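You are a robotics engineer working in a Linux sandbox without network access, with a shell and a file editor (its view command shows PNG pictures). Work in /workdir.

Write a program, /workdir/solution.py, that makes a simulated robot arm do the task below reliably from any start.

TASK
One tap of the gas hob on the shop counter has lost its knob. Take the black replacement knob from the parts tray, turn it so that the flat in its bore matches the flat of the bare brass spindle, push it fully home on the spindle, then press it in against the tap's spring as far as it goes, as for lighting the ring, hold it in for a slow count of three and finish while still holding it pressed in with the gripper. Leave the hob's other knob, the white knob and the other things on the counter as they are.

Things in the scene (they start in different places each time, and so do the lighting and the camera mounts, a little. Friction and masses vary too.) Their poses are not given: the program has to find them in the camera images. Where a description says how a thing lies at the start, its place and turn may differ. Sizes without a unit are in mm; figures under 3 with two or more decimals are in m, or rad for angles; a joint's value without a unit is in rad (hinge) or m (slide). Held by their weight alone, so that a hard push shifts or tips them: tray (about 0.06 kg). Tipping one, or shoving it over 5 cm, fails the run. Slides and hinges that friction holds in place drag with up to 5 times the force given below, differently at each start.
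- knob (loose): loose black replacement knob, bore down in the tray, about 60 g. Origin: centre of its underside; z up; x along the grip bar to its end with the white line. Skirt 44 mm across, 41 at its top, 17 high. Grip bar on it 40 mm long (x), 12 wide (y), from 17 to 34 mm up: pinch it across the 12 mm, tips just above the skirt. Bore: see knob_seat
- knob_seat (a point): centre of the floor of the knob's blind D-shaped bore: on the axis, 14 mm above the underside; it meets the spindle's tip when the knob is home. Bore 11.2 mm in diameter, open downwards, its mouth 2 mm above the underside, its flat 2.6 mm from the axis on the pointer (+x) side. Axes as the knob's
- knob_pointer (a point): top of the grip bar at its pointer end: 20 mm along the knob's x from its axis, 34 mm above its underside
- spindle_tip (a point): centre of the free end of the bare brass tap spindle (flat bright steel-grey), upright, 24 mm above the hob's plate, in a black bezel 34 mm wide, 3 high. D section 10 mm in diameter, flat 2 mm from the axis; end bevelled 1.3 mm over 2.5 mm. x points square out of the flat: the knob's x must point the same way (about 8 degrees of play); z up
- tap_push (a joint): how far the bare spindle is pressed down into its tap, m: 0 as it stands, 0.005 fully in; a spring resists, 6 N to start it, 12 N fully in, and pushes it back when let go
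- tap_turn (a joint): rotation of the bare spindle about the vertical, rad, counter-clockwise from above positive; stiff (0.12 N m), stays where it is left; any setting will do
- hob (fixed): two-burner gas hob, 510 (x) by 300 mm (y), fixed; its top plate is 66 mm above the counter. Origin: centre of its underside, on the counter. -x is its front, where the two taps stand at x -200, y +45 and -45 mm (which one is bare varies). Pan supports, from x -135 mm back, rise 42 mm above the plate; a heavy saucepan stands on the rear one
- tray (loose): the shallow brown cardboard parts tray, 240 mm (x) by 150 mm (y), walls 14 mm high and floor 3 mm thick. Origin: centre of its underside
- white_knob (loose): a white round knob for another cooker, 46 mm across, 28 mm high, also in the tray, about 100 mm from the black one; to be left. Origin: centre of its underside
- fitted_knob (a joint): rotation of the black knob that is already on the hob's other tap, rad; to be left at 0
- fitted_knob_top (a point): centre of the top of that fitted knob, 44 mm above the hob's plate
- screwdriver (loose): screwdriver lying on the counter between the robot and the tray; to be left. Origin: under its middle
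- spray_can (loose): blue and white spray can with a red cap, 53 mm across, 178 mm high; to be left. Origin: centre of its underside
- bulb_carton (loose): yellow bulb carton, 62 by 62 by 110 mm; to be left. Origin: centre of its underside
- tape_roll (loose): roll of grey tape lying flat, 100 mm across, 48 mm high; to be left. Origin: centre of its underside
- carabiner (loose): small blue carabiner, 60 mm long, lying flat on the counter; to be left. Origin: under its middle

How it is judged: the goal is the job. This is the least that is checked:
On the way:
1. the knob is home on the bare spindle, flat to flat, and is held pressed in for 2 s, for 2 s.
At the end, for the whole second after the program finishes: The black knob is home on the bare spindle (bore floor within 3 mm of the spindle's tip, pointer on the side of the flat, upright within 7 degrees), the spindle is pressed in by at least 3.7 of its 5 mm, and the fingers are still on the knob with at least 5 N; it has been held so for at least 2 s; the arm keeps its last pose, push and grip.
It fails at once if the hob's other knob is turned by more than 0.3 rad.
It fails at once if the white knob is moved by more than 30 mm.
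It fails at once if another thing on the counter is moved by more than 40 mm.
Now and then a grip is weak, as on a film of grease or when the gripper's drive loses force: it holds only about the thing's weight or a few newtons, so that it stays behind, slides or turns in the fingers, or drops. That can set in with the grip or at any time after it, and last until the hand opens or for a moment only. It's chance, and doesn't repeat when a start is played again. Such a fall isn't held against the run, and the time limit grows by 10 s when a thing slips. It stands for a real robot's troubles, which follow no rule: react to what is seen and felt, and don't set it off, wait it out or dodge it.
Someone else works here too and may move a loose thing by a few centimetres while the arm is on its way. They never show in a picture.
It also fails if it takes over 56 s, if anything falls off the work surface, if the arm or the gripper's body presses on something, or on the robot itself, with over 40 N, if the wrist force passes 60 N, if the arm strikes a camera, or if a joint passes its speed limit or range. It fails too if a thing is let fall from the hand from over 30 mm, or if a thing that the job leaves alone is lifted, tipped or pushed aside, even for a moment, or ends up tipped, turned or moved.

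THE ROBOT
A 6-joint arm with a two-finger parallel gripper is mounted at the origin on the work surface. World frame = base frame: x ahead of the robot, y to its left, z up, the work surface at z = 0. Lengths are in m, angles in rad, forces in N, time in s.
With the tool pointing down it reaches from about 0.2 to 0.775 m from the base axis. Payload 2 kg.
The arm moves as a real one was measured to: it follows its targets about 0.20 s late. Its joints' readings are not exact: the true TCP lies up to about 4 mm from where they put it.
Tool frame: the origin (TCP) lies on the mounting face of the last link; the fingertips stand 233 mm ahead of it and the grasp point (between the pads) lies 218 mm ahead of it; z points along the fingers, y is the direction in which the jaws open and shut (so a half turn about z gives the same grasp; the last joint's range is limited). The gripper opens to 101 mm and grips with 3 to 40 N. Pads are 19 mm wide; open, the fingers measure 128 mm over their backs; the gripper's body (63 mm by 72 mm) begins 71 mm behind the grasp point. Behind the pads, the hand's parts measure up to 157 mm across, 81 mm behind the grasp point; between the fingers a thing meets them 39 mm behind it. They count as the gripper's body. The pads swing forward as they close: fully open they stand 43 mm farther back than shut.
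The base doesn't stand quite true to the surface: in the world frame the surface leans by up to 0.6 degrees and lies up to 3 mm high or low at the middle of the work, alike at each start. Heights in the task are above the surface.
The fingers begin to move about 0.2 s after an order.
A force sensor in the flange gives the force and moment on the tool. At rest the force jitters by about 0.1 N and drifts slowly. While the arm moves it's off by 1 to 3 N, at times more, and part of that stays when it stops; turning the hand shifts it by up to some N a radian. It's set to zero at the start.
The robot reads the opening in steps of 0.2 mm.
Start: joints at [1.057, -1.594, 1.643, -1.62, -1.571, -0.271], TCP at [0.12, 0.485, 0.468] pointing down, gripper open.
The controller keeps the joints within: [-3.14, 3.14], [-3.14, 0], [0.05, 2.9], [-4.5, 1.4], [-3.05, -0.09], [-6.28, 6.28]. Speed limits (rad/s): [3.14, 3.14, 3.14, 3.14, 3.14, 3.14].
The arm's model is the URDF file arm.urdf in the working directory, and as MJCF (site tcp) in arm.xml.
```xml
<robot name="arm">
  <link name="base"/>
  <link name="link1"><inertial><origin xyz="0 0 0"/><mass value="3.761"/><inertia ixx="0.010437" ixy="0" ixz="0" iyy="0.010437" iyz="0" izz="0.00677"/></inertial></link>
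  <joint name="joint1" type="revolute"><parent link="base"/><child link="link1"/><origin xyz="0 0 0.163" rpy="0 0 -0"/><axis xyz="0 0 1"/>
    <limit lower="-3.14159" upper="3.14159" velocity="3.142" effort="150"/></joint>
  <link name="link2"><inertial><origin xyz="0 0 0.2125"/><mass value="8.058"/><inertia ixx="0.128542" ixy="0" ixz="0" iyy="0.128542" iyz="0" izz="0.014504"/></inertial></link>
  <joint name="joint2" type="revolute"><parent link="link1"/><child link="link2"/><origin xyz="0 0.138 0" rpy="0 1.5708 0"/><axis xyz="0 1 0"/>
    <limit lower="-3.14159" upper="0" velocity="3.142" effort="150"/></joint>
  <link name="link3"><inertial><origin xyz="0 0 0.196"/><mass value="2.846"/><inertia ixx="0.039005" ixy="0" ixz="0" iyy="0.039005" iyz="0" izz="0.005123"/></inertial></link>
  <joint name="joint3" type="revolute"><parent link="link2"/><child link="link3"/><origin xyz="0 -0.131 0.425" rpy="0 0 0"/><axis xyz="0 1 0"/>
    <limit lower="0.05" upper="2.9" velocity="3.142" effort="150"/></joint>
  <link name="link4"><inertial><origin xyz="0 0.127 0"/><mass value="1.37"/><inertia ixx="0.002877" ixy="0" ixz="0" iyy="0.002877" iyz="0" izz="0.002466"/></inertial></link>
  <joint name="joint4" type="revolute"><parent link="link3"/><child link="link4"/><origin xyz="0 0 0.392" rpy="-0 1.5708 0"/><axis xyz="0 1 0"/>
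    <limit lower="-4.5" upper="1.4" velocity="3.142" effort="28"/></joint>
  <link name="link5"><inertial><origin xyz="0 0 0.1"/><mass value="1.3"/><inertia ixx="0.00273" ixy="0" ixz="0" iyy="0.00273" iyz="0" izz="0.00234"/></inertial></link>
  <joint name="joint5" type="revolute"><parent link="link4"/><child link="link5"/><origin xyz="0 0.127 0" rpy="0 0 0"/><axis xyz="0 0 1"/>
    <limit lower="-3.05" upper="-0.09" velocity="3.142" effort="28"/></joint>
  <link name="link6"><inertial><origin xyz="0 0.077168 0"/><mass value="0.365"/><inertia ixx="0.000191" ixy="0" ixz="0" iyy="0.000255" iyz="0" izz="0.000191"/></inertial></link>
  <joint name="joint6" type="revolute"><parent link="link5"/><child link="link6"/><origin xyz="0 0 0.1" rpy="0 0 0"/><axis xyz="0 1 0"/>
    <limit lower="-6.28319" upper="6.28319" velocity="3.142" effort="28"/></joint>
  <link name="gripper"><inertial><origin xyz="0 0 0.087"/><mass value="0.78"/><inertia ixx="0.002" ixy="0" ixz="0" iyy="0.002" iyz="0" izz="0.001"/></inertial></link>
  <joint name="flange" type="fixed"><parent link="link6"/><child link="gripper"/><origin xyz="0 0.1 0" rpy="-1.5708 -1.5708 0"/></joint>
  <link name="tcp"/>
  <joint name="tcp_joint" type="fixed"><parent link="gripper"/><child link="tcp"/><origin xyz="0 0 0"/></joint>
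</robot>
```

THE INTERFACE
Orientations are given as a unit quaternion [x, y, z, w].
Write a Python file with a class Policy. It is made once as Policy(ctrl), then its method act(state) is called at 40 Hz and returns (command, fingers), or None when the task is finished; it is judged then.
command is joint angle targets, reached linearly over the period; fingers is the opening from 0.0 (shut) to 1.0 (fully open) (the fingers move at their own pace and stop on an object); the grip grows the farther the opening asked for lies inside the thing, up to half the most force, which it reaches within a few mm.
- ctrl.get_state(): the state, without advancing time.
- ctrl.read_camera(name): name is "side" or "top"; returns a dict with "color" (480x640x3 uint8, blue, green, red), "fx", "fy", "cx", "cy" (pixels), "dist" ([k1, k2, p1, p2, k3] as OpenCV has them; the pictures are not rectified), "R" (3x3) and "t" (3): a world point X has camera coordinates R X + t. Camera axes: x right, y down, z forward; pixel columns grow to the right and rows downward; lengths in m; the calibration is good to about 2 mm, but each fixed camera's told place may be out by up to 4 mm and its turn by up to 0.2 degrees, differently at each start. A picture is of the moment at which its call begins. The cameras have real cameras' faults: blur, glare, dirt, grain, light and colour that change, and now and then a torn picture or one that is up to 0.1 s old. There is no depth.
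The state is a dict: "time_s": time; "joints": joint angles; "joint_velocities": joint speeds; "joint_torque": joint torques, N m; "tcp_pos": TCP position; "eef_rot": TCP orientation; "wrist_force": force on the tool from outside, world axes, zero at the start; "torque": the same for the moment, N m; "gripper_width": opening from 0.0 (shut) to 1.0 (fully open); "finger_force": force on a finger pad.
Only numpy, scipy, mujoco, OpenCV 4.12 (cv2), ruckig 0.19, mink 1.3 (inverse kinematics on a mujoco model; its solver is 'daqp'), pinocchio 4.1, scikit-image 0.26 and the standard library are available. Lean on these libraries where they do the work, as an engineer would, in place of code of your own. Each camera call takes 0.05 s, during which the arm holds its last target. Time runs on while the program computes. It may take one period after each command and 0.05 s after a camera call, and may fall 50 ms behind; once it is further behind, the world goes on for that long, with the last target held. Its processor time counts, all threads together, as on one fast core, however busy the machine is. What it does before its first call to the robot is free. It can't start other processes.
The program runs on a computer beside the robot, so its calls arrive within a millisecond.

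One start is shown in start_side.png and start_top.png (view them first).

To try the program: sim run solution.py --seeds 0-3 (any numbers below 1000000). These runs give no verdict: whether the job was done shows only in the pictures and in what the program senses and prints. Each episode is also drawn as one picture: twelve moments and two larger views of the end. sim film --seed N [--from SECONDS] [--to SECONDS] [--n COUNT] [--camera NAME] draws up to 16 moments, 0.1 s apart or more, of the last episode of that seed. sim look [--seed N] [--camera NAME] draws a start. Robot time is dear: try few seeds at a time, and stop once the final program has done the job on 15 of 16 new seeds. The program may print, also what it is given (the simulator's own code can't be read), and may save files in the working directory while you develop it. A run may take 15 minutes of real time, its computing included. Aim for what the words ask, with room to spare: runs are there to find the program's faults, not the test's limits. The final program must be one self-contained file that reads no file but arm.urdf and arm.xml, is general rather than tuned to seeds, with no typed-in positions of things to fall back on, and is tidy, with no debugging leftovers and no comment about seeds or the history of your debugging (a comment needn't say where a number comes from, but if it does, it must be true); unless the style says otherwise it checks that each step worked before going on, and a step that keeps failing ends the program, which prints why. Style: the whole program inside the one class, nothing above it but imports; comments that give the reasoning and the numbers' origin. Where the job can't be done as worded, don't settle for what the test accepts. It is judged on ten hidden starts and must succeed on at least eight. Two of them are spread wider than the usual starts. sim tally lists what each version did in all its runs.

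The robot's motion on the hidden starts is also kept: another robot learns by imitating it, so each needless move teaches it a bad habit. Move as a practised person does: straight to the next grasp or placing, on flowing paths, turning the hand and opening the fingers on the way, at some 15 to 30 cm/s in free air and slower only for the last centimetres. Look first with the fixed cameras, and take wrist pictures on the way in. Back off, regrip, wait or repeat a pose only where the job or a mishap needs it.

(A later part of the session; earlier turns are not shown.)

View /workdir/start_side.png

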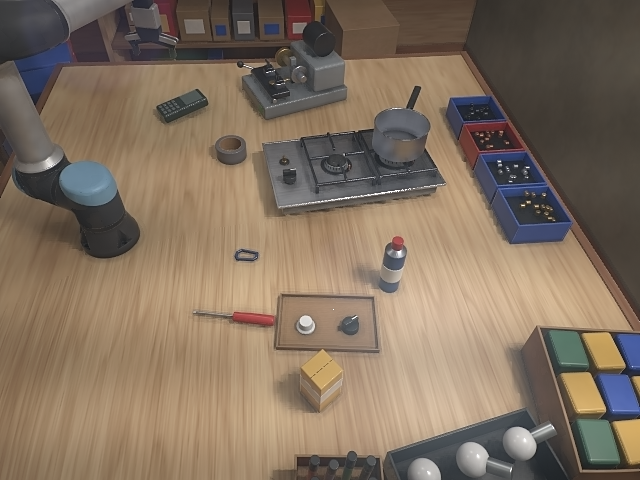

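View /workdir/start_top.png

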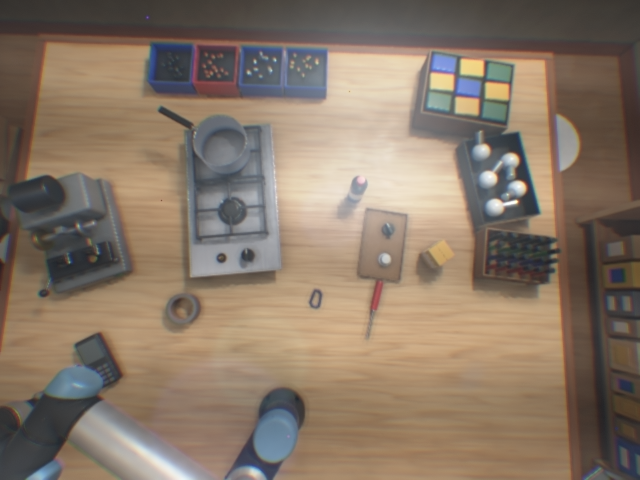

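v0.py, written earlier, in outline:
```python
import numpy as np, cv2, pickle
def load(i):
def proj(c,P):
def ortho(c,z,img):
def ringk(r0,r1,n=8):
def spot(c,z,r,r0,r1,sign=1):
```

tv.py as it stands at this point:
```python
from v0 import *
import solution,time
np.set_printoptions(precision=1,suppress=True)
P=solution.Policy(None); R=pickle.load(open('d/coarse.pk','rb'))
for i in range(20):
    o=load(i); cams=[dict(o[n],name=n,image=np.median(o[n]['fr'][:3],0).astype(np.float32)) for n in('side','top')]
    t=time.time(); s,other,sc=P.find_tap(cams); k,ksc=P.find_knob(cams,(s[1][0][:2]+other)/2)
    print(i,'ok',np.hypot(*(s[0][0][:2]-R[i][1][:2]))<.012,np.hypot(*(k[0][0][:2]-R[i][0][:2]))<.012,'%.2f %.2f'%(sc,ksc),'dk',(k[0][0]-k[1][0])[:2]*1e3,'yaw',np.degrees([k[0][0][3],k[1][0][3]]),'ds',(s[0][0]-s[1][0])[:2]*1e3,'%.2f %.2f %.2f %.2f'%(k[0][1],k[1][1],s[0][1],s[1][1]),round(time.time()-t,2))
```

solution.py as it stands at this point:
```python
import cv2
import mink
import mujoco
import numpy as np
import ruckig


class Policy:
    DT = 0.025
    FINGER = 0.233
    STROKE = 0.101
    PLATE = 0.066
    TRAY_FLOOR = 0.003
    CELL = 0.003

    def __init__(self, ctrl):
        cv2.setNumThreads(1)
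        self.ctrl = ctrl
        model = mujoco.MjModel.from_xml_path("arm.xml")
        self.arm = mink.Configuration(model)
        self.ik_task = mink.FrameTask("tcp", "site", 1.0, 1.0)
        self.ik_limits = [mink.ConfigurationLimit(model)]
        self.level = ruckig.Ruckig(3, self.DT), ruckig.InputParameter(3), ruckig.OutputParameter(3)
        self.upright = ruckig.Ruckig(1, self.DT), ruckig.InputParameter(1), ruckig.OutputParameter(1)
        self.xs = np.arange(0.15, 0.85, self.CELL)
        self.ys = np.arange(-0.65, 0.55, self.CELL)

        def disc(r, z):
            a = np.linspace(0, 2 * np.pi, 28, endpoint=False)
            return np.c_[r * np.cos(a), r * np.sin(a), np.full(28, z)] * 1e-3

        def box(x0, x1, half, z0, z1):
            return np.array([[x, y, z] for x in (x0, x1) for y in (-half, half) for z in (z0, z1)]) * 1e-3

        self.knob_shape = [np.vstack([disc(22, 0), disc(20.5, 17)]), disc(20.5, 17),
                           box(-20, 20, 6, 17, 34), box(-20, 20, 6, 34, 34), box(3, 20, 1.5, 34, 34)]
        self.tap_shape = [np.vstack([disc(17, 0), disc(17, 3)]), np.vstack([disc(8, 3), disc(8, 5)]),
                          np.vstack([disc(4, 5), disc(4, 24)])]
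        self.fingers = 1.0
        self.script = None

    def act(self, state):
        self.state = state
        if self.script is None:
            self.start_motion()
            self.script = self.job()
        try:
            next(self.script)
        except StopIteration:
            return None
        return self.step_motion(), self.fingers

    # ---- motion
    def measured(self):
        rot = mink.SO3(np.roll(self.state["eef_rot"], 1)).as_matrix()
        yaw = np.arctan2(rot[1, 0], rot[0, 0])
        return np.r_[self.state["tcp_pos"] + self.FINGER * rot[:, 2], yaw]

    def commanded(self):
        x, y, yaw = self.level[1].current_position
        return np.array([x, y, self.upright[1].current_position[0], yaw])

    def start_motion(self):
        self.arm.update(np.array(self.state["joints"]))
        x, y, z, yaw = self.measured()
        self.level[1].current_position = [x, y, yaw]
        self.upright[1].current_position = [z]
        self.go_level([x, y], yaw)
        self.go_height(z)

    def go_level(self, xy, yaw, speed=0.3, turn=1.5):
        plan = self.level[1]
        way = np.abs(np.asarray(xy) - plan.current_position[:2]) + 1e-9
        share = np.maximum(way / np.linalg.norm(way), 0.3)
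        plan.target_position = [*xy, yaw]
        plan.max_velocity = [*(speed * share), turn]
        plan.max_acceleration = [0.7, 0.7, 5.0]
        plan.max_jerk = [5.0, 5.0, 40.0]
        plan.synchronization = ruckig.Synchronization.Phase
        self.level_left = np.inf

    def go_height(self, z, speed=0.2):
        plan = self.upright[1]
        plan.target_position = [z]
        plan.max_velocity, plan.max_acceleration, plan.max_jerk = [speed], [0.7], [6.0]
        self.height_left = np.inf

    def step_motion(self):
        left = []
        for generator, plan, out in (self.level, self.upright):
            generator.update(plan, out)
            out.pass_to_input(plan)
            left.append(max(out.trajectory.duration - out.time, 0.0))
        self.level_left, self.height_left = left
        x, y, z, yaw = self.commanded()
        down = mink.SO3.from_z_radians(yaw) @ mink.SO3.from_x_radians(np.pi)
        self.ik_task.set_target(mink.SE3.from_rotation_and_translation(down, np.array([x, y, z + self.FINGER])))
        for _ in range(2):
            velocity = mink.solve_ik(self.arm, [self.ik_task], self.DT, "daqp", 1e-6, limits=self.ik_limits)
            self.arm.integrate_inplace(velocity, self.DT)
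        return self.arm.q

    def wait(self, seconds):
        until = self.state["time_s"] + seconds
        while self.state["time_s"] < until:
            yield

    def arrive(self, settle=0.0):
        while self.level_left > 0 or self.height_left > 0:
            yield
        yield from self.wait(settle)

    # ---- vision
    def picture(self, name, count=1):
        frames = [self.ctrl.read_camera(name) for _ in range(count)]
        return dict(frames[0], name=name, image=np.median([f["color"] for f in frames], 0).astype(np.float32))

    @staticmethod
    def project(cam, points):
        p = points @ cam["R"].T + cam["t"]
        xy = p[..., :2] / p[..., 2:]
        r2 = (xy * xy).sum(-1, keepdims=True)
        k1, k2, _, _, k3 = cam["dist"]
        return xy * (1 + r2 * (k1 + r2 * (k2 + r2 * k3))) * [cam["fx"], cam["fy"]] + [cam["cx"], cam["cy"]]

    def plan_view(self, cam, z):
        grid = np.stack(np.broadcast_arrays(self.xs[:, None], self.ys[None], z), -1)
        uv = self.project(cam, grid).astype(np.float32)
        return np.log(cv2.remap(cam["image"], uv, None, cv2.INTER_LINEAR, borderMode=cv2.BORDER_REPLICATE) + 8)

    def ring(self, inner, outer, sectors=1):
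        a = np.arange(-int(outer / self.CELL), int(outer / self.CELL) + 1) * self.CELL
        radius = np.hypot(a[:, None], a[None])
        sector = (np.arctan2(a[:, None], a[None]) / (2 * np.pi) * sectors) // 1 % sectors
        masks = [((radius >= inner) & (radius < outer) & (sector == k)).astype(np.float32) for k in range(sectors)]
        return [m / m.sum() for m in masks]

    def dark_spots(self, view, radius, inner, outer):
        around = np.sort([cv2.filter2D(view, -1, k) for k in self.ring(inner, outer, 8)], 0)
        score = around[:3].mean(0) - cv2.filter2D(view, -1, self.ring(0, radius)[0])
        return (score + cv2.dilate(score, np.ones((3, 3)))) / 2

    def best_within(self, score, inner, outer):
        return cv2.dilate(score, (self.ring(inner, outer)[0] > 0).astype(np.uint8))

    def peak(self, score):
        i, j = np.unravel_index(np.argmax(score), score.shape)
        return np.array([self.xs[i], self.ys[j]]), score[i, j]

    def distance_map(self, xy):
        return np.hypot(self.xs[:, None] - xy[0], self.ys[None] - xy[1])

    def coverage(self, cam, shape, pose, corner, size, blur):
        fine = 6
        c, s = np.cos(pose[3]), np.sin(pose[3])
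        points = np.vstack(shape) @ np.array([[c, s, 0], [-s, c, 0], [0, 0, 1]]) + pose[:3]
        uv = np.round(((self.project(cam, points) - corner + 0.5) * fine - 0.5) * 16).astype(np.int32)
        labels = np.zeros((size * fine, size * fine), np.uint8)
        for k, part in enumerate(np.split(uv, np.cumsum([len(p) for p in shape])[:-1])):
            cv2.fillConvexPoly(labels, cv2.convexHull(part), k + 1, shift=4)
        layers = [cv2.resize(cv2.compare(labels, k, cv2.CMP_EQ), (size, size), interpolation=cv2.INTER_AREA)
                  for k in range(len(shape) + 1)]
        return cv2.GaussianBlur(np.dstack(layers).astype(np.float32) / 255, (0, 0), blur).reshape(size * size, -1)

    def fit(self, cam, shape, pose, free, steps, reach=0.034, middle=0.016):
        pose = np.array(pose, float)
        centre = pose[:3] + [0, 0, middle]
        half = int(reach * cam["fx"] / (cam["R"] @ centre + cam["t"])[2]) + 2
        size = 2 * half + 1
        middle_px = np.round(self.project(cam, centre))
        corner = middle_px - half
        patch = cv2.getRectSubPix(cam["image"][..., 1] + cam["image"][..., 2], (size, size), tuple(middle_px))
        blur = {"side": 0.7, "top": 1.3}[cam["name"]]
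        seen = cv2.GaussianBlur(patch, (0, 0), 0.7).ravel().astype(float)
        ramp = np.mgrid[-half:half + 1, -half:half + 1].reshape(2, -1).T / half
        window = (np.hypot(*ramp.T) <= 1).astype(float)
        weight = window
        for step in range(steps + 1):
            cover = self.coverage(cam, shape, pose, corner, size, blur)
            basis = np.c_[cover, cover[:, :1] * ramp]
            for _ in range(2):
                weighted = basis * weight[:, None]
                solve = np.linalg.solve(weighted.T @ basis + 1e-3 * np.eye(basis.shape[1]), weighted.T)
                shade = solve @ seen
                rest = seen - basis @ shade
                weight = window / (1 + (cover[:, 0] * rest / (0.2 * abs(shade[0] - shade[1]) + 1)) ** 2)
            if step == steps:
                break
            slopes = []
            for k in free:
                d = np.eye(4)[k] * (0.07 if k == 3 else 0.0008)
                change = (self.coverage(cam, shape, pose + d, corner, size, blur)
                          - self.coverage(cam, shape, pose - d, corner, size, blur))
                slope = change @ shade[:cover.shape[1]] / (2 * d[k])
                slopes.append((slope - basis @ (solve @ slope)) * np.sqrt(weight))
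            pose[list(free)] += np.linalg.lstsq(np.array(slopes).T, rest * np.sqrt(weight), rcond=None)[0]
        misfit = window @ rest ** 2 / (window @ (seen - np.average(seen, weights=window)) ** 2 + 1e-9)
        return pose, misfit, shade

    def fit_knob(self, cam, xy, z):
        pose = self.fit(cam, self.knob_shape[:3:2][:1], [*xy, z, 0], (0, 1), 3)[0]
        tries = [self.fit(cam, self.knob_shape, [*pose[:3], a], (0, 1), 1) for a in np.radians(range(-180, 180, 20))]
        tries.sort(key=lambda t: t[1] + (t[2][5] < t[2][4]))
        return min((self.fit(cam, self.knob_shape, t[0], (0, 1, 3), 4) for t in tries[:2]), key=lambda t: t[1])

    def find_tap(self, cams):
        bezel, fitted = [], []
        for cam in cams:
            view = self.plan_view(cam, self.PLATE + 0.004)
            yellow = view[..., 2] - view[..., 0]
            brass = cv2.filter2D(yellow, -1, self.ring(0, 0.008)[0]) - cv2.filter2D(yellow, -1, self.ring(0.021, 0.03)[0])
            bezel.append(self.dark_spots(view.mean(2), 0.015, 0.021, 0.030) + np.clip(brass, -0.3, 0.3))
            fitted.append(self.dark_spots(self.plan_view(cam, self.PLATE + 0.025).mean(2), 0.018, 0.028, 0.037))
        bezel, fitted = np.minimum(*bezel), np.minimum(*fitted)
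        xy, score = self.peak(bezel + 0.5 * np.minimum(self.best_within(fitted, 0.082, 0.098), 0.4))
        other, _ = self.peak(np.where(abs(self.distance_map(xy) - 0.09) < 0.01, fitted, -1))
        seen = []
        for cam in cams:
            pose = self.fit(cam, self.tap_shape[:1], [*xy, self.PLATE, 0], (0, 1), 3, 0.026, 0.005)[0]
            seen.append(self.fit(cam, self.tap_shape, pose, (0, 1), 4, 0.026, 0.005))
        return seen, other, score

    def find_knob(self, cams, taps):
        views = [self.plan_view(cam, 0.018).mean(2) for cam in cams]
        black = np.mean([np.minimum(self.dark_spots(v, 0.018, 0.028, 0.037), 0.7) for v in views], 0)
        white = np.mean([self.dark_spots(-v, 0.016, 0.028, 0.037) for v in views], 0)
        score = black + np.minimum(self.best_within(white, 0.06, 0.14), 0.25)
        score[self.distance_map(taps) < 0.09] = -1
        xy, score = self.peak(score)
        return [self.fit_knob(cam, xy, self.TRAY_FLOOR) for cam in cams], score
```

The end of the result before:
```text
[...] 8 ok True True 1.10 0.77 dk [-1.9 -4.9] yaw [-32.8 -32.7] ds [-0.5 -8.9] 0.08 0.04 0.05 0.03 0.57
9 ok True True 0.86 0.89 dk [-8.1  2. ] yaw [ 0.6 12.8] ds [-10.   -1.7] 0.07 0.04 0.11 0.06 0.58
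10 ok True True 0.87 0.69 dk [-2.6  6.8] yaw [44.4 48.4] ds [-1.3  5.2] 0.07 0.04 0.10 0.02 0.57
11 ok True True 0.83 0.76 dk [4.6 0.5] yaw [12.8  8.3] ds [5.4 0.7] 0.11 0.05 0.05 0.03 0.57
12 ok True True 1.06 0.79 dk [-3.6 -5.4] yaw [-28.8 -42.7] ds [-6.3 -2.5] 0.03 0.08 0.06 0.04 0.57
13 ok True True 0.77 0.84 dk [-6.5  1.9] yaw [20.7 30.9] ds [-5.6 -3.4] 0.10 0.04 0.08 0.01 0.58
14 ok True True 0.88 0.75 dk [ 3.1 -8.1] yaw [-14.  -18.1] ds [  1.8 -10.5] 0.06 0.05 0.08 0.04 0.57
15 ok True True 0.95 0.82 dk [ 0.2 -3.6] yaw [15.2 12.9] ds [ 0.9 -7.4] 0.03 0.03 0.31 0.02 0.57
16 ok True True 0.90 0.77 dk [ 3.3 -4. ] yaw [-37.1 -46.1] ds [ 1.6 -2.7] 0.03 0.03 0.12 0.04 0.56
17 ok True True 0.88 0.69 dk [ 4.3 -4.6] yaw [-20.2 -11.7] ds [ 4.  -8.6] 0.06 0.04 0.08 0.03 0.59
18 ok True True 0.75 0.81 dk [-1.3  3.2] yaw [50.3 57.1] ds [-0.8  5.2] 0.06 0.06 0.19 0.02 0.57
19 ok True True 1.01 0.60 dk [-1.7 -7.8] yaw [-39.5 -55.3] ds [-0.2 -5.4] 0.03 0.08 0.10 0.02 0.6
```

```bash
cd /workdir; cat > dev_tail.py <<'E'

import pickle, os, time
Base = Policy
class Policy(Base):
    def __init__(s, c):
        super().__init__(c); s.log=[]; s.pics=[]; s.notes={}
    def picture(s, name, count=1):
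        p=super().picture(name,count); q=dict(p); q['image']=p['image'].astype(np.uint8); q.update(time=s.state['time_s'],meas=s.measured()); s.pics.append(q); return p
    def act(s, st):
        try: r=super().act(st)
        except BaseException:
            s.dump(); raise
        s.log.append(np.r_[st['time_s'],s.commanded(),s.measured(),st['wrist_force'],st['torque'],st['gripper_width']*101,st['finger_force'],s.fingers*101])
        if r is None or (st['time_s']>54 and not hasattr(s,'dumped')): s.dump()
        return r
    def dump(s):
        s.dumped=1
        k=len([f for f in os.listdir('d') if f.startswith('r')])
        pickle.dump(dict(log=np.array(s.log),pics=s.pics,notes=s.notes),open(f'd/r{k}.pkl','wb')); print('log',k)
E
cat > exp1.py <<'E'
    def job(s):
        cams=[s.picture(n,3) for n in('side','top')]
        tap,other,_=s.find_tap(cams); k,_=s.find_knob(cams,other)
        xy=(k[0][0][:2]+k[1][0][:2])/2; yaw=k[0][0][3]; sp=(tap[0][0][:2]+tap[1][0][:2])/2
        s.notes.update(tap=tap,k=k,other=other)
        d=other-sp; d=d*np.sign(d[1]); hob=np.arctan2(-d[0],d[1])
        print(xy,np.degrees(yaw),sp,np.degrees(hob))
        s.go_level(xy,yaw); s.fingers=.27
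        yield
        while s.level_left>.9: yield
        s.go_height(.06); yield from s.arrive(.4)
        s.picture('side'); s.picture('top'); yield
        f0=s.state['wrist_force'][2]
        s.go_height(.005,.015)
        while s.state['wrist_force'][2]-f0<3 and s.height_left>0: yield
        z=s.measured()[2]; print('touch skirt',z)
        s.go_height(z+.005); yield from s.arrive(.3)
        s.picture('side')
        s.fingers=0; yield from s.wait(1.2)
        zg=s.measured()[2]; print('grip',s.state['gripper_width']*101,s.state['finger_force'],zg)
        s.picture('side')
        s.go_height(.17); yield from s.wait(.5)
        s.go_level(sp,hob); yield from s.arrive()
        s.go_height(zg+.063+.022+.012); yield from s.arrive(.5)
        s.picture('side',3); s.picture('top',3); yield
        f0=s.state['wrist_force'][2]
        s.go_height(zg+.063+.002,.008)
        while s.state['wrist_force'][2]-f0<4 and s.height_left>0: yield
        z=s.measured()[2]; print('touch',z,z-zg-.063)
        s.go_height(z-.001); yield from s.arrive(.5)
        s.picture('side',3); s.picture('top',3); yield
        s.go_height(z-.004,.004); yield from s.arrive(.5)
        s.go_height(z+.003,.004); yield from s.arrive(.5)
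        for a in(-.8,.8,1.57):
            s.go_level(sp,hob+a); yield from s.arrive(.4); s.picture('side',3)
E
cat solution.py dev_tail.py exp1.py > dev.py; sim run dev.py --seeds 0-2; ls pics
```

```text
seed 0: ran (26.94 s, 0.54 s of it while the program computed)
  peaks (forces smoothed over 0.04 s; joint_speed as a share of its limit): {'wrist_N': 40.37, 'joint_speed': 0.47}
  printed:
    [ 0.38590631 -0.32929541] -24.296445311020452 [0.46967265 0.00827916] -15.104876843140563
    touch skirt 0.016811214563447807
    grip 10.969722222222222 18.146674633026123 0.021975022070353983
    touch 0.10530120042790139 0.02032617835754741
    log 0
seed 1: ran (27.22 s, 0.5 s of it while the program computed)
  peaks (forces smoothed over 0.04 s; joint_speed as a share of its limit): {'wrist_N': 35.11, 'joint_speed': 0.47}
  printed:
    [ 0.54973069 -0.31477372] 23.132356430641952 [0.49697897 0.08141064] -9.067496846696912
    touch skirt 0.016515751578351195
    grip 11.208194444444445 17.543255388736725 0.021711125170292528
    touch 0.10505852098879606 0.020347395818503533
    log 1
seed 2: ran (28.0 s, 0.57 s of it while the program computed)
  peaks (forces smoothed over 0.04 s; joint_speed as a share of its limit): {'wrist_N': 35.88, 'joint_speed': 0.47}
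  printed:
    [ 0.38751366 -0.4244145 ] -25.304465198398926 [0.45667106 0.10339867] -11.315449364830815
    touch skirt 0.01718580140838047
    grip 10.969722222222222 18.287654221057892 0.022367741153893034
    touch 0.10492252805522762 0.01955478690133458
    log 2
seed 0 drawn, picture: /workdir/pics/film_23_0.png
seed 1 drawn, picture: /workdir/pics/film_23_1.png
seed 2 drawn, picture: /workdir/pics/film_23_2.png
3 run
film_23_0.png
film_23_1.png
film_23_2.png
look_1.png
```

View /workdir/pics/film_23_0.png

```bash
cd /workdir; cat > pl.py <<'E'
import pickle,numpy as np,cv2,sys
from v0 import proj
def L(k): return pickle.load(open(f'd/r{k}.pkl','rb'))
def plot(k,t0=0,t1=99,W=1700,H=150):
    g=L(k)['log']; g=g[(g[:,0]>=t0)&(g[:,0]<=t1)]; t=g[:,0]
    g[:,8]=g[:,4]+(g[:,8]-g[:,4]+np.pi)%(2*np.pi)-np.pi
    rows=[('xy mm',[(g[:,1]-g[-1,1])*1e3,(g[:,2]-g[-1,2])*1e3,(g[:,5]-g[-1,1])*1e3,(g[:,6]-g[-1,2])*1e3]),('z',[g[:,3]*1e3,g[:,7]*1e3]),('yaw',[np.degrees(g[:,4]),np.degrees(g[:,8])]),('Fxy',[g[:,9],g[:,10]]),('Fz',[g[:,11]]),('Txy',[g[:,12],g[:,13]]),('Tz',[g[:,14]]),('grip',[g[:,15],g[:,16]])]
    out=[]
    for n,ys in rows:
        im=np.full((H,W,3),255,np.uint8); lo=min(y.min() for y in ys); hi=max(y.max() for y in ys)+1e-9
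        X=lambda t_:60+(t_-t[0])/(t[-1]-t[0])*(W-70)
        for s in range(int(t[0])+1,int(t[-1])+1):
            cv2.line(im,(int(X(s)),0),(int(X(s)),H),(225,225,225)); cv2.putText(im,str(s),(int(X(s)),H-3),0,.35,(0,0,0))
        for v in np.linspace(lo,hi,5):
            y=int(H-12-(v-lo)/(hi-lo)*(H-24)); cv2.line(im,(60,y),(W,y),(225,225,225)); cv2.putText(im,'%.4g'%v,(0,y+4),0,.4,(0,0,0))
        for y,c in zip(ys,[(200,0,0),(0,0,220),(200,160,0),(0,160,240)]):
            cv2.polylines(im,[np.c_[X(t),H-12-(y-lo)/(hi-lo)*(H-24)].astype(np.int32)],False,c,1,cv2.LINE_AA)
        cv2.putText(im,n,(70,14),0,.5,(0,100,0)); cv2.line(im,(0,H-1),(W,H-1),(0,0,0)); out.append(im)
    return np.vstack(out)
def crops(k,h=32,sc=3,skip=2):
    o=[]
    for p in L(k)['pics'][skip:]:
        u,v=proj(p,p['meas'][:3]-[0,0,.01]); o.append(cv2.resize(cv2.getRectSubPix(p['image'],(2*h,2*h),(round(u)-.5,round(v)-.5)),None,fx=sc,fy=sc,interpolation=cv2.INTER_CUBIC))
    return o
if __name__=='__main__':
    cv2.imwrite('z.png',plot(int(sys.argv[1]),*map(float,sys.argv[2:])))
E
python pl.py 0; python -c "
from pl import *
r=[crops(k,30,5) for k in range(3)]
cv2.imwrite('z2.png',np.vstack([np.hstack([x[i] for i in j]) for x in r for j in ((0,1,2,3,4,5),(6,7,8,9,10,10))]))"
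```

View /workdir/z.png

View /workdir/z2.png

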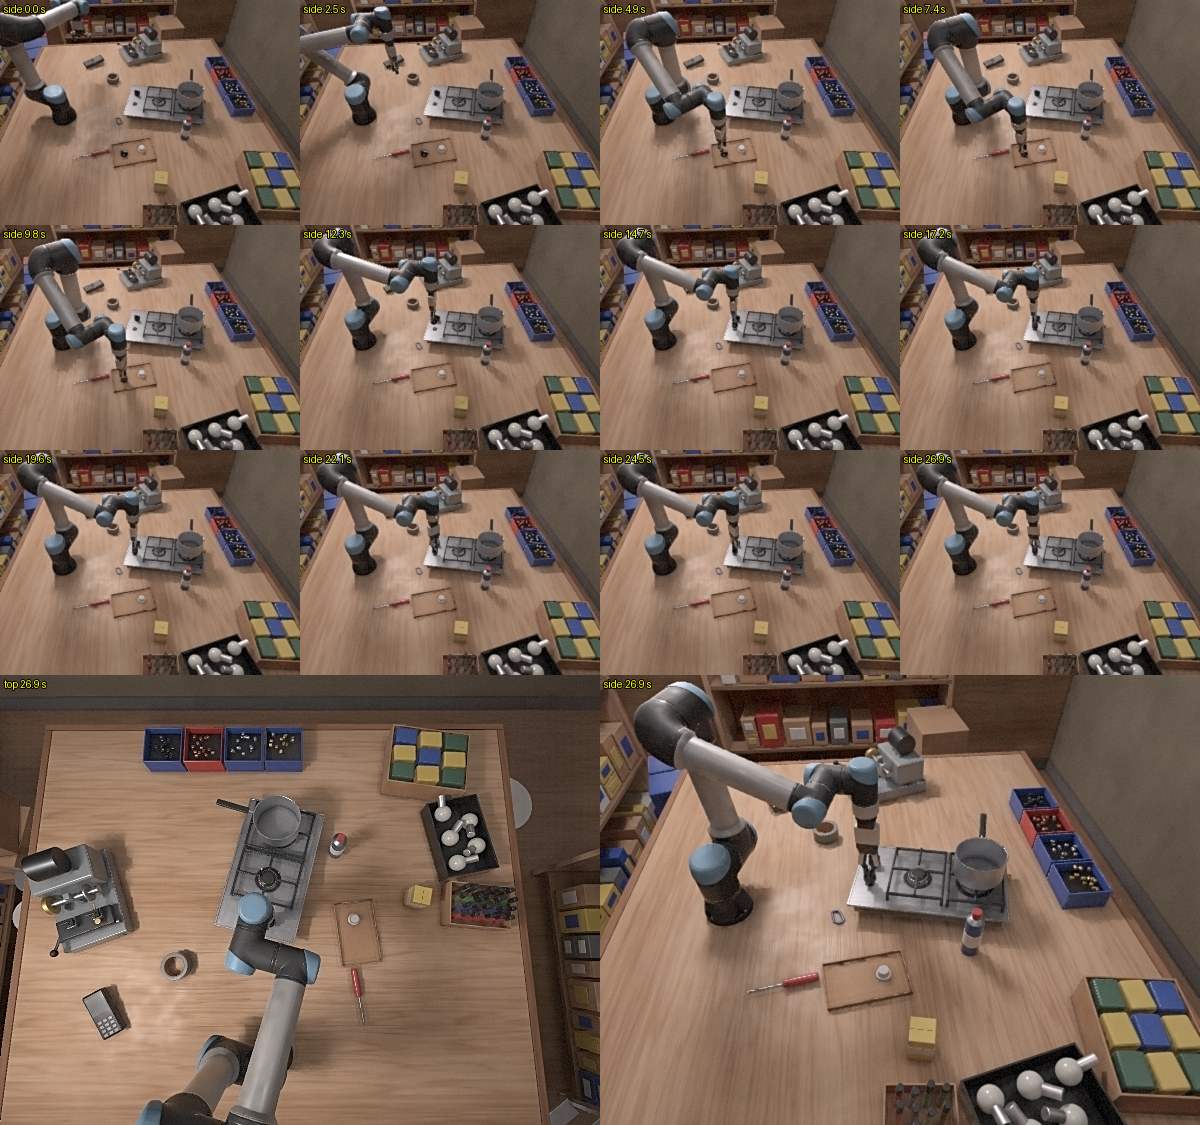

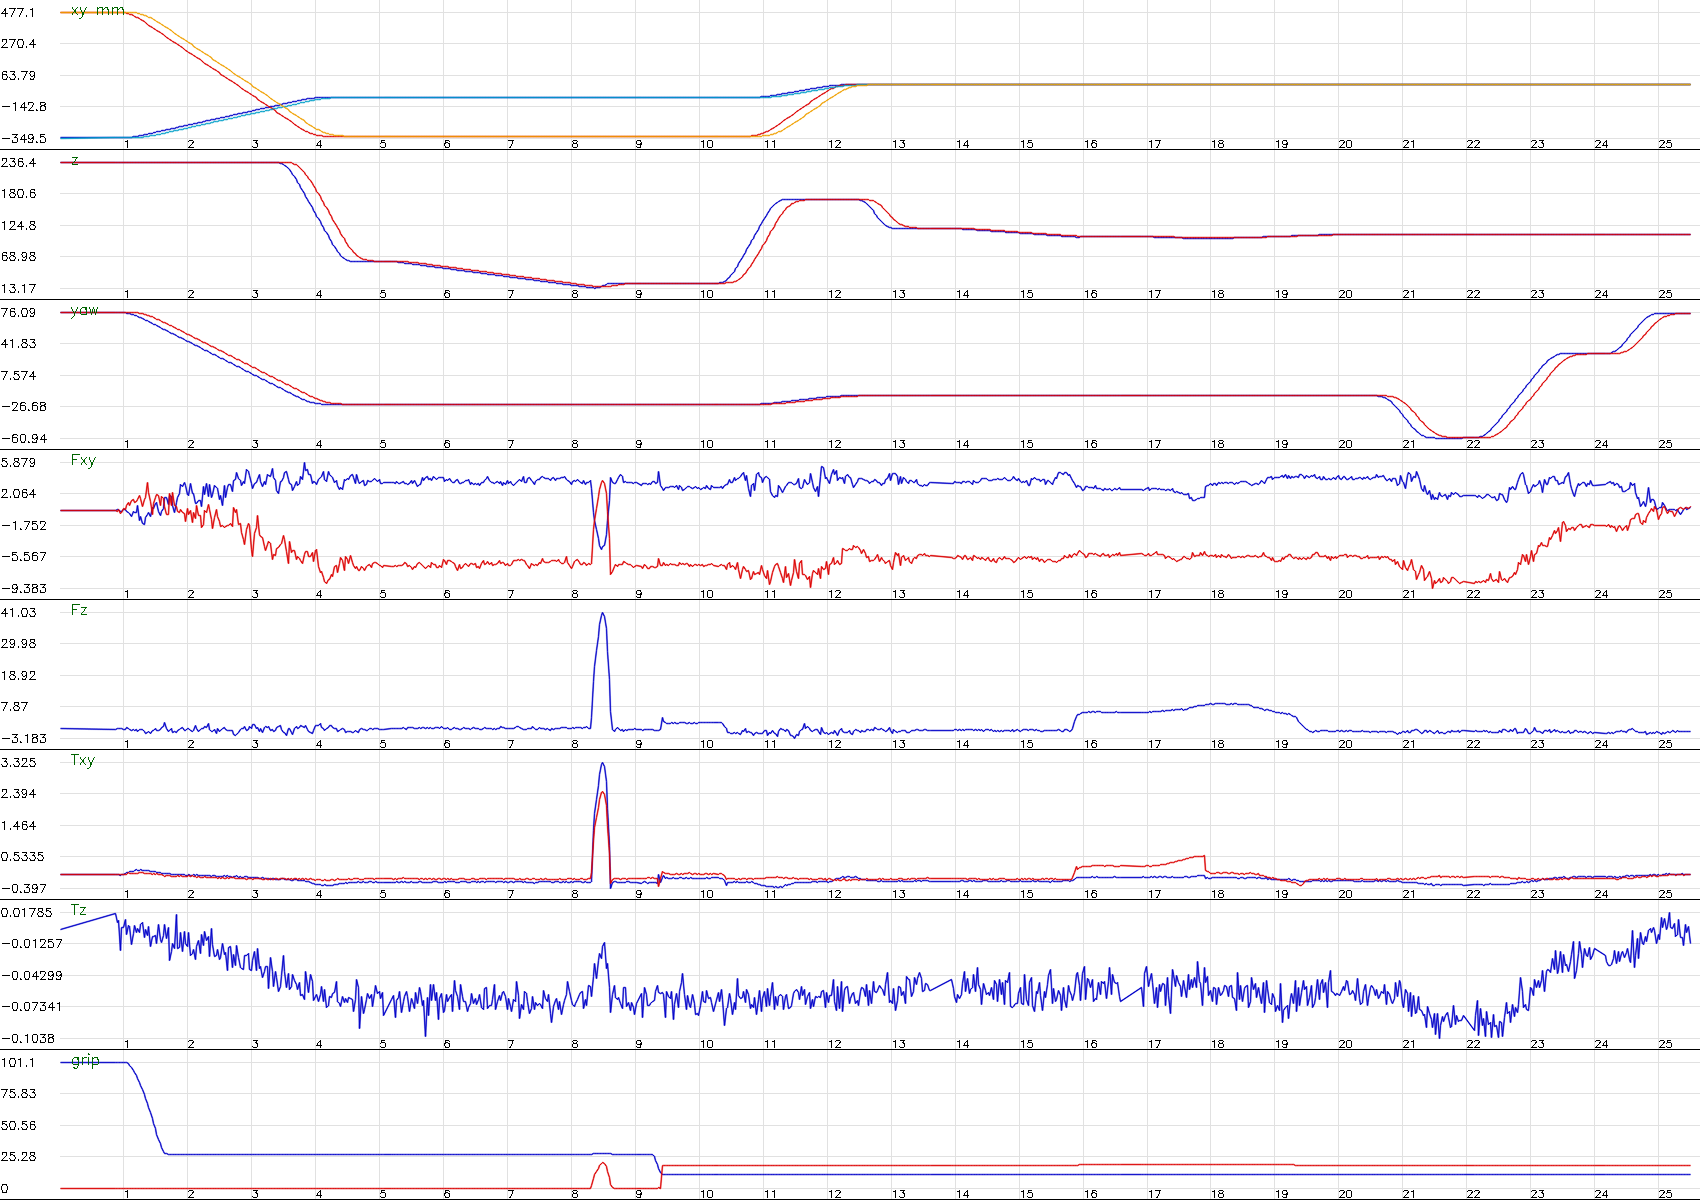

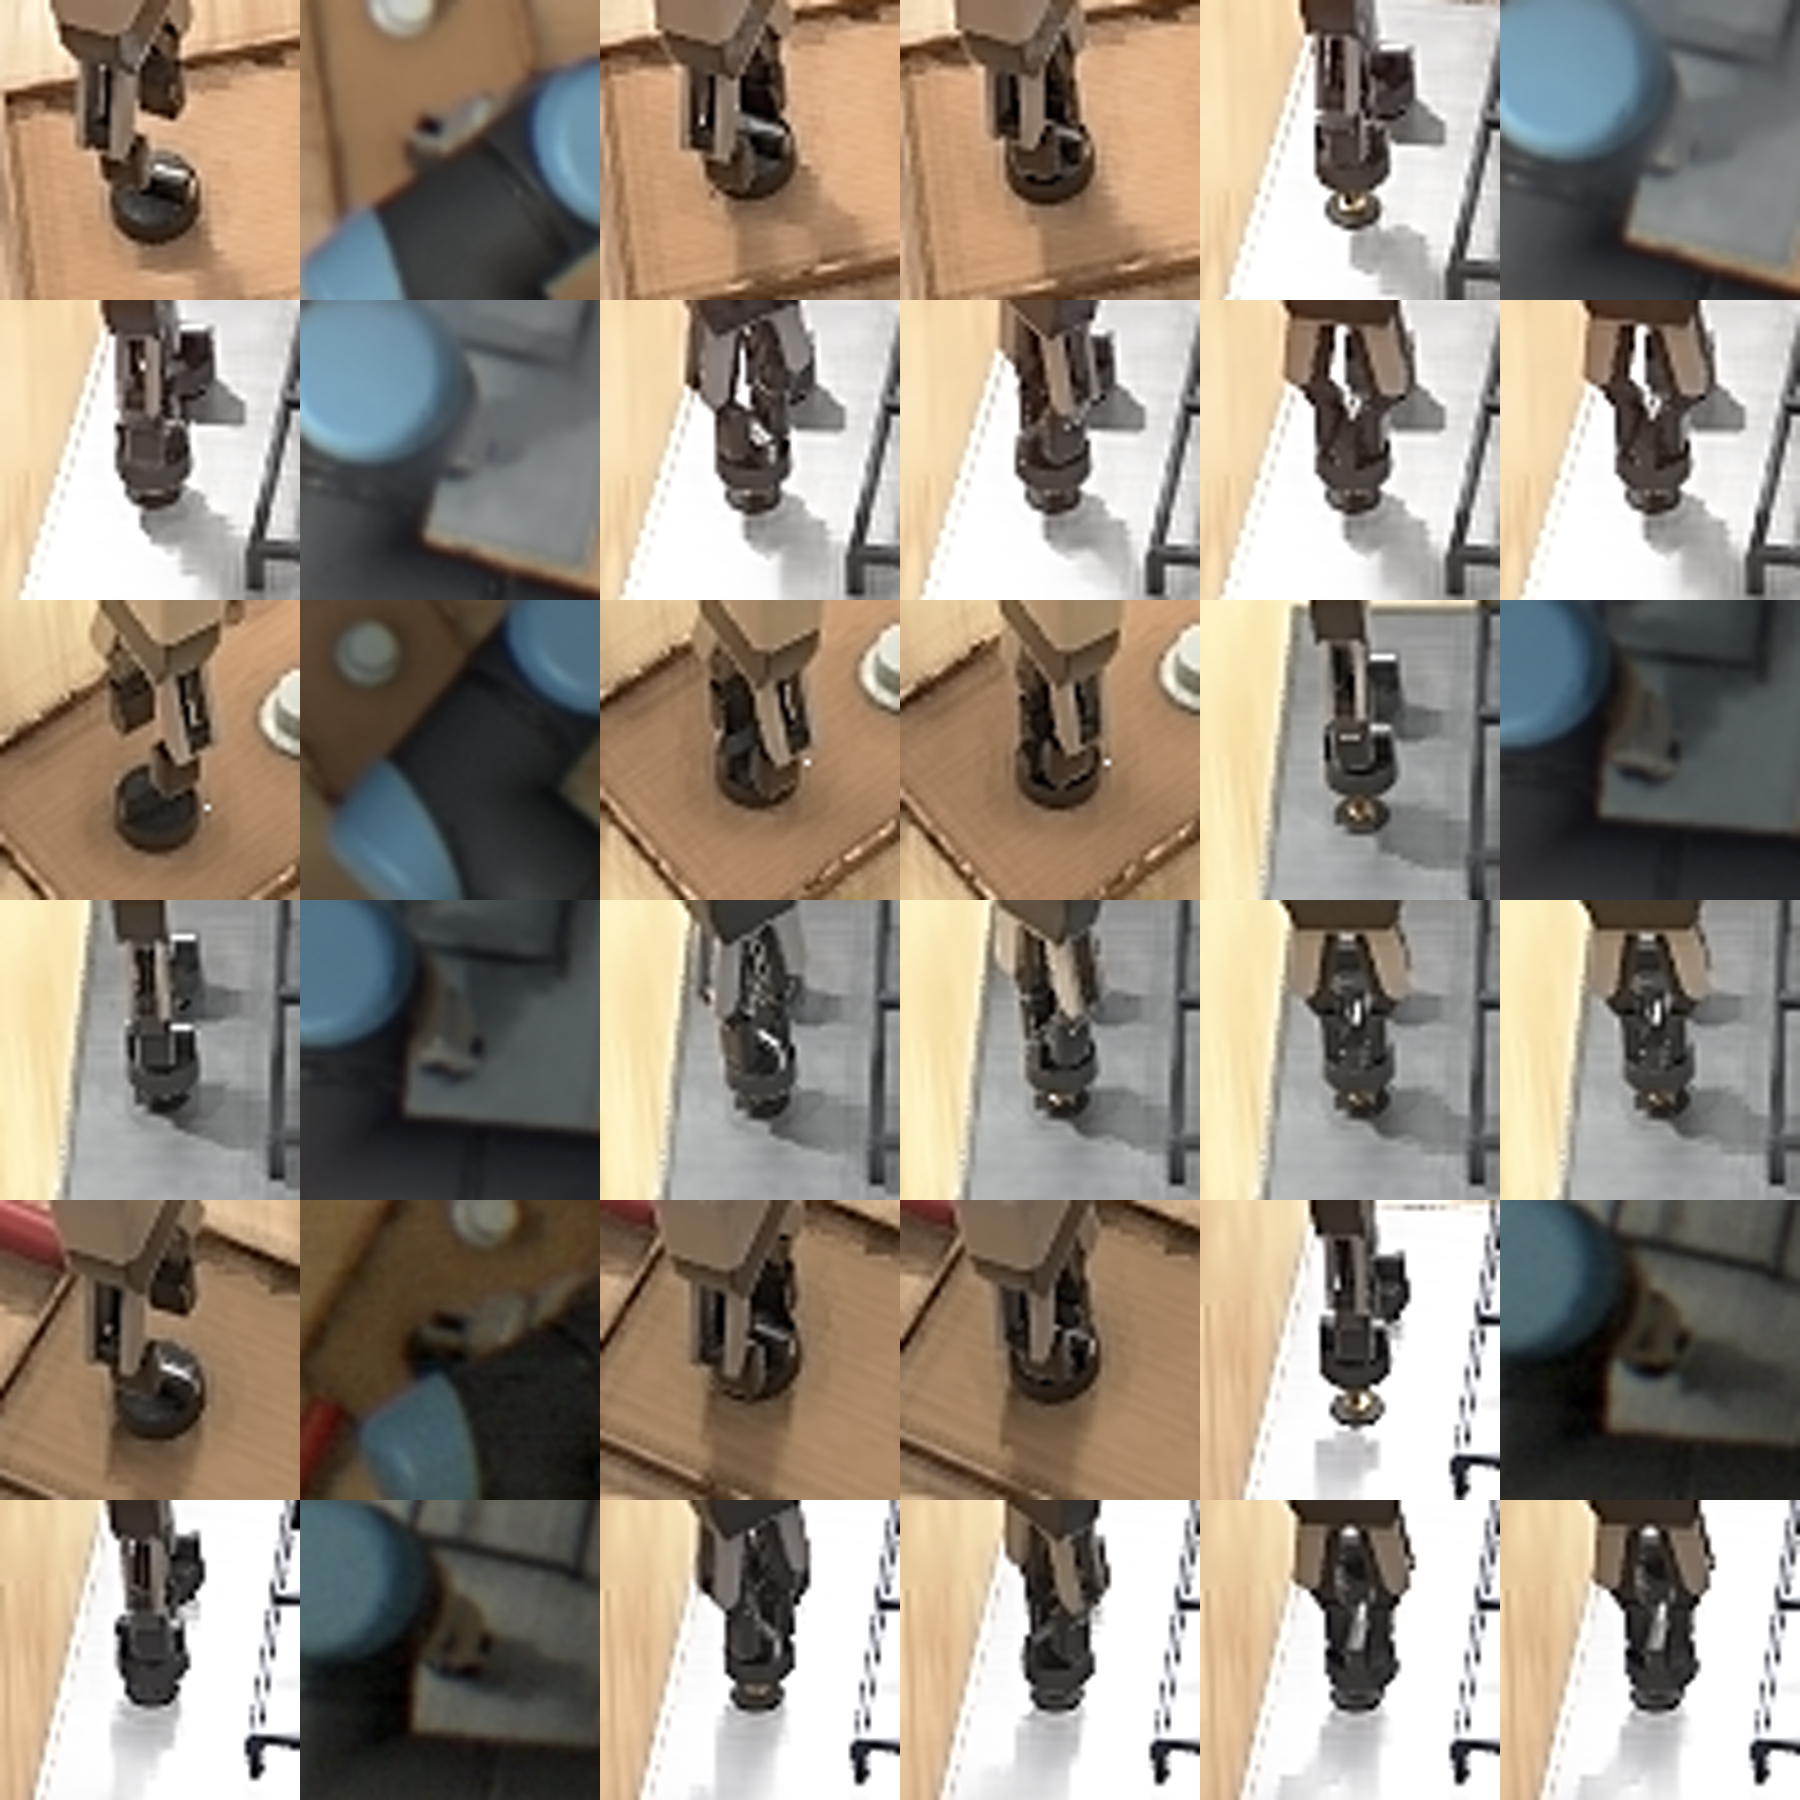

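```bash
cd /workdir; python - <<'E'
s=open('solution.py').read()
s=s.replace("def coverage(self, cam, shape, pose, corner, size, blur):\n        fine = 6\n        c, s = np.cos(pose[3]), np.sin(pose[3])\n        points = np.vstack(shape) @ np.array([[c, s, 0], [-s, c, 0], [0, 0, 1]]) + pose[:3]\n",
"""def placed(self, shape, pose):
        c, s = np.cos(pose[3]), np.sin(pose[3])
        return [part @ np.array([[c, s, 0], [-s, c, 0], [0, 0, 1]]) + pose[:3] for part in shape]

    def coverage(self, cam, shape, corner, size, blur):
        fine = 6
        points = np.vstack(shape)
""")
s=s.replace("reach=0.034, middle=0.016):","reach=0.034, middle=0.016, behind=(), up_to=1.0):")
s=s.replace("""        window = (np.hypot(*ramp.T) <= 1).astype(float)
""","""        rows = middle_px[1] + ramp[:, 0] * half
        window = 1.0 * (np.hypot(*ramp.T) <= 1) * (rows > self.project(cam, pose[:3] + [0, 0, up_to])[1] if up_to < 1 else 1)
        draw = lambda p: self.coverage(cam, [*behind, *self.placed(shape, p)], corner, size, blur)
""")
s=s.replace("cover = self.coverage(cam, shape, pose, corner, size, blur)\n            basis = np.c_[cover, cover[:, :1] * ramp]","cover = draw(pose)\n            ground = cover[:, :1]\n            basis = np.c_[cover, ground * ramp, ground * (1 - ground)]")
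s=s.replace("""                change = (self.coverage(cam, shape, pose + d, corner, size, blur)
                          - self.coverage(cam, shape, pose - d, corner, size, blur))
""","                change = draw(pose + d) - draw(pose - d)\n")
s=s.replace("abs(shade[0] - shade[1])","abs(shade[0] - shade[1 + len(behind)])")
s=s.replace("        return pose, misfit, shade","        self.dbg = np.vstack([seen.reshape(size, size), (basis @ shade * window).reshape(size, size)])\n        return pose, misfit, shade")
s+='''
    def fit_held(self, cam, guess, tap, other):
        behind = self.placed(self.tap_shape, tap) + self.placed(self.knob_shape[:1], [*other, self.PLATE + 0.01, 0]) * int(other[1] > tap[1])
        pose = guess
        for steps in (3, 3):
            pose, misfit, shade = self.fit(cam, self.knob_shape[:3], pose, (0, 1), steps, 0.034, 0.004, behind, 0.017)
        return pose, misfit, shade
'''
open('solution.py','w').write(s)
E
cat > th.py <<'E'
from pl import *
import solution,time
np.set_printoptions(precision=1,suppress=True)
P=solution.Policy(None); T=[]
for k in range(3):
    d=L(k); ps=[dict(p,image=p['image'].astype(np.float32)) for p in d['pics']]
    tap,other,_=P.find_tap(ps[:2]); tp=tap[0][0]; row=[]
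    for i in (6,8,10,11,12):
        p=ps[i]; m=p['meas']; g=np.r_[tp[:2],.066+.022+m[2]-.105,m[3]]; t=time.time()
        f=P.fit_held(p,g,tp,other)
        print(k,i,'yaw %.0f'%np.degrees(m[3]),'h %.1f'%(g[2]*1e3-66),(f[0]-tp)[:2]*1e3,(f[0][:2]-m[:2])*1e3,'%.3f'%f[1],round(time.time()-t,3))
        row.append(cv2.resize(np.clip(P.dbg/2,0,255).astype(np.uint8),(200,400),interpolation=0))
    T.append(np.hstack(row))
cv2.imwrite('z.png',np.vstack(T))
E
OMP_NUM_THREADS=1 python th.py;OMP_NUM_THREADS=1 python tv.py
```

View /workdir/z.png

```text
0 6 yaw -15 h 36.0 [ 1.3 -2.3] [-0.7 -4.5] 0.031 0.021
0 8 yaw -15 h 21.6 [ 1.3 -0.2] [-1.  -2.4] 0.111 0.021
0 10 yaw -61 h 25.3 [1.4 0.2] [-0.5 -2.1] 0.097 0.021
0 11 yaw 31 h 25.3 [ 1.1 -1.3] [-0.9 -3.6] 0.085 0.021
0 12 yaw 75 h 25.2 [ 1.4 -1.2] [-0.6 -3.5] 0.081 0.022
1 6 yaw -9 h 35.8 [ 1.8 -2.6] [ 4.5 -9.7] 0.071 0.02
1 8 yaw -9 h 21.5 [ 2.  -5.2] [  4.3 -12.3] 0.143 0.019
1 10 yaw -55 h 25.0 [ 0.9 -5.1] [  3.5 -12.3] 0.146 0.02
1 11 yaw 37 h 25.0 [ 1.4 -1.7] [ 4.1 -8.9] 0.140 0.021
1 12 yaw 81 h 25.0 [-0.1 -0.1] [ 2.6 -7.3] 0.104 0.021
2 6 yaw -11 h 36.4 [ 1.5 -0.4] [ 1.2 -0.8] 0.023 0.019
2 8 yaw -11 h 21.2 [2.  0.4] [1.5 0.1] 0.026 0.019
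2 10 yaw -57 h 24.9 [3.4 2.7] [3.1 2.3] 0.031 0.022
2 11 yaw 34 h 24.9 [ 2.5 -2.6] [ 2.2 -3. ] 0.027 0.021
2 12 yaw 79 h 24.9 [ 4.1 -3. ] [ 3.8 -3.4] 0.028 0.019
0 ok True True 0.71 0.81 dk [-3.5 -1. ] yaw [-24.3 -14.5] ds [-4.  -4.8] 0.09 0.07 0.04 0.02 0.59
1 ok True True 0.83 0.80 dk [  3.  -11.1] yaw [22.6 25.9] ds [  5.2 -14.5] 0.04 0.05 0.04 0.01 0.58
2 ok True True 1.15 0.95 dk [1.2 2. ] yaw [-19.9 -21.9] ds [-0.8 -1.5] 0.10 0.06 0.06 0.02 0.58
3 ok True True 1.06 0.86 dk [-0.9 -2.1] yaw [22.3 19.1] ds [ 2.1 -7.7] 0.08 0.16 0.12 0.02 0.57
4 ok True True 0.95 0.81 dk [ 0.5 -1. ] yaw [62.9 68.7] ds [-0.5 -1.9] 0.06 0.05 0.12 0.01 0.56
5 ok True True 0.94 0.93 dk [1.  1.4] yaw [-6.9  4.4] ds [ 0.1 -0.7] 0.06 0.04 0.09 0.02 0.56
6 ok True True 1.10 0.81 dk [2.3 2.3] yaw [-49.1 -55. ] ds [ 5.4 -1.4] 0.05 0.03 0.13 0.01 0.55
7 ok True True 0.96 0.89 dk [1.  1.9] yaw [-5.7  4.7] ds [-0.8 -0.2] 0.06 0.08 0.09 0.03 0.56
8 ok True True 1.10 0.77 dk [-2.2 -5.1] yaw [-32.7 -32.5] ds [-0.5 -9. ] 0.08 0.04 0.03 0.02 0.56
9 ok True True 0.86 0.89 dk [-7.9  1.3] yaw [ 1.2 11. ] ds [-9.9 -2.2] 0.06 0.04 0.06 0.04 0.57
10 ok True True 0.87 0.69 dk [-1.8  5.2] yaw [46.1 43.6] ds [-1.5  5.1] 0.06 0.03 0.07 0.01 0.55
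11 ok True True 0.83 0.76 dk [ 6.7 -2.1] yaw [12.2 -3.7] ds [5.3 0.6] 0.11 0.05 0.03 0.02 0.6
12 ok True True 1.06 0.79 dk [-3.8 -6.2] yaw [-29.3 -47.7] ds [-6.4 -2.8] 0.03 0.08 0.04 0.02 0.58
13 ok True True 0.77 0.84 dk [-5.7 -0.5] yaw [23.  18.6] ds [-5.6 -3.1] 0.11 0.04 0.04 0.01 0.58
14 ok True True 0.88 0.75 dk [ 3.2 -8.8] yaw [-14.8 -15.2] ds [  1.6 -10.8] 0.05 0.05 0.05 0.03 0.56
15 ok True True 0.95 0.82 dk [ 0.2 -3.8] yaw [15.1 13.2] ds [ 0.6 -7.5] 0.03 0.03 0.27 0.01 0.56
16 ok True True 0.90 0.77 dk [ 2.9 -3.2] yaw [-36.6 -42.7] ds [ 1.3 -2.9] 0.03 0.03 0.11 0.02 0.56
17 ok True True 0.88 0.69 dk [ 4.2 -4.9] yaw [-20.2 -12.8] ds [ 4.  -8.8] 0.06 0.04 0.04 0.03 0.58
18 ok True True 0.75 0.81 dk [0.9 1.9] yaw [49.6 45.9] ds [-0.6  4.8] 0.06 0.05 0.17 0.01 0.58
19 ok True True 1.01 0.60 dk [-1.9 -8. ] yaw [-39.7 -55.1] ds [-0.2 -5.7] 0.02 0.08 0.08 0.01 0.59
```

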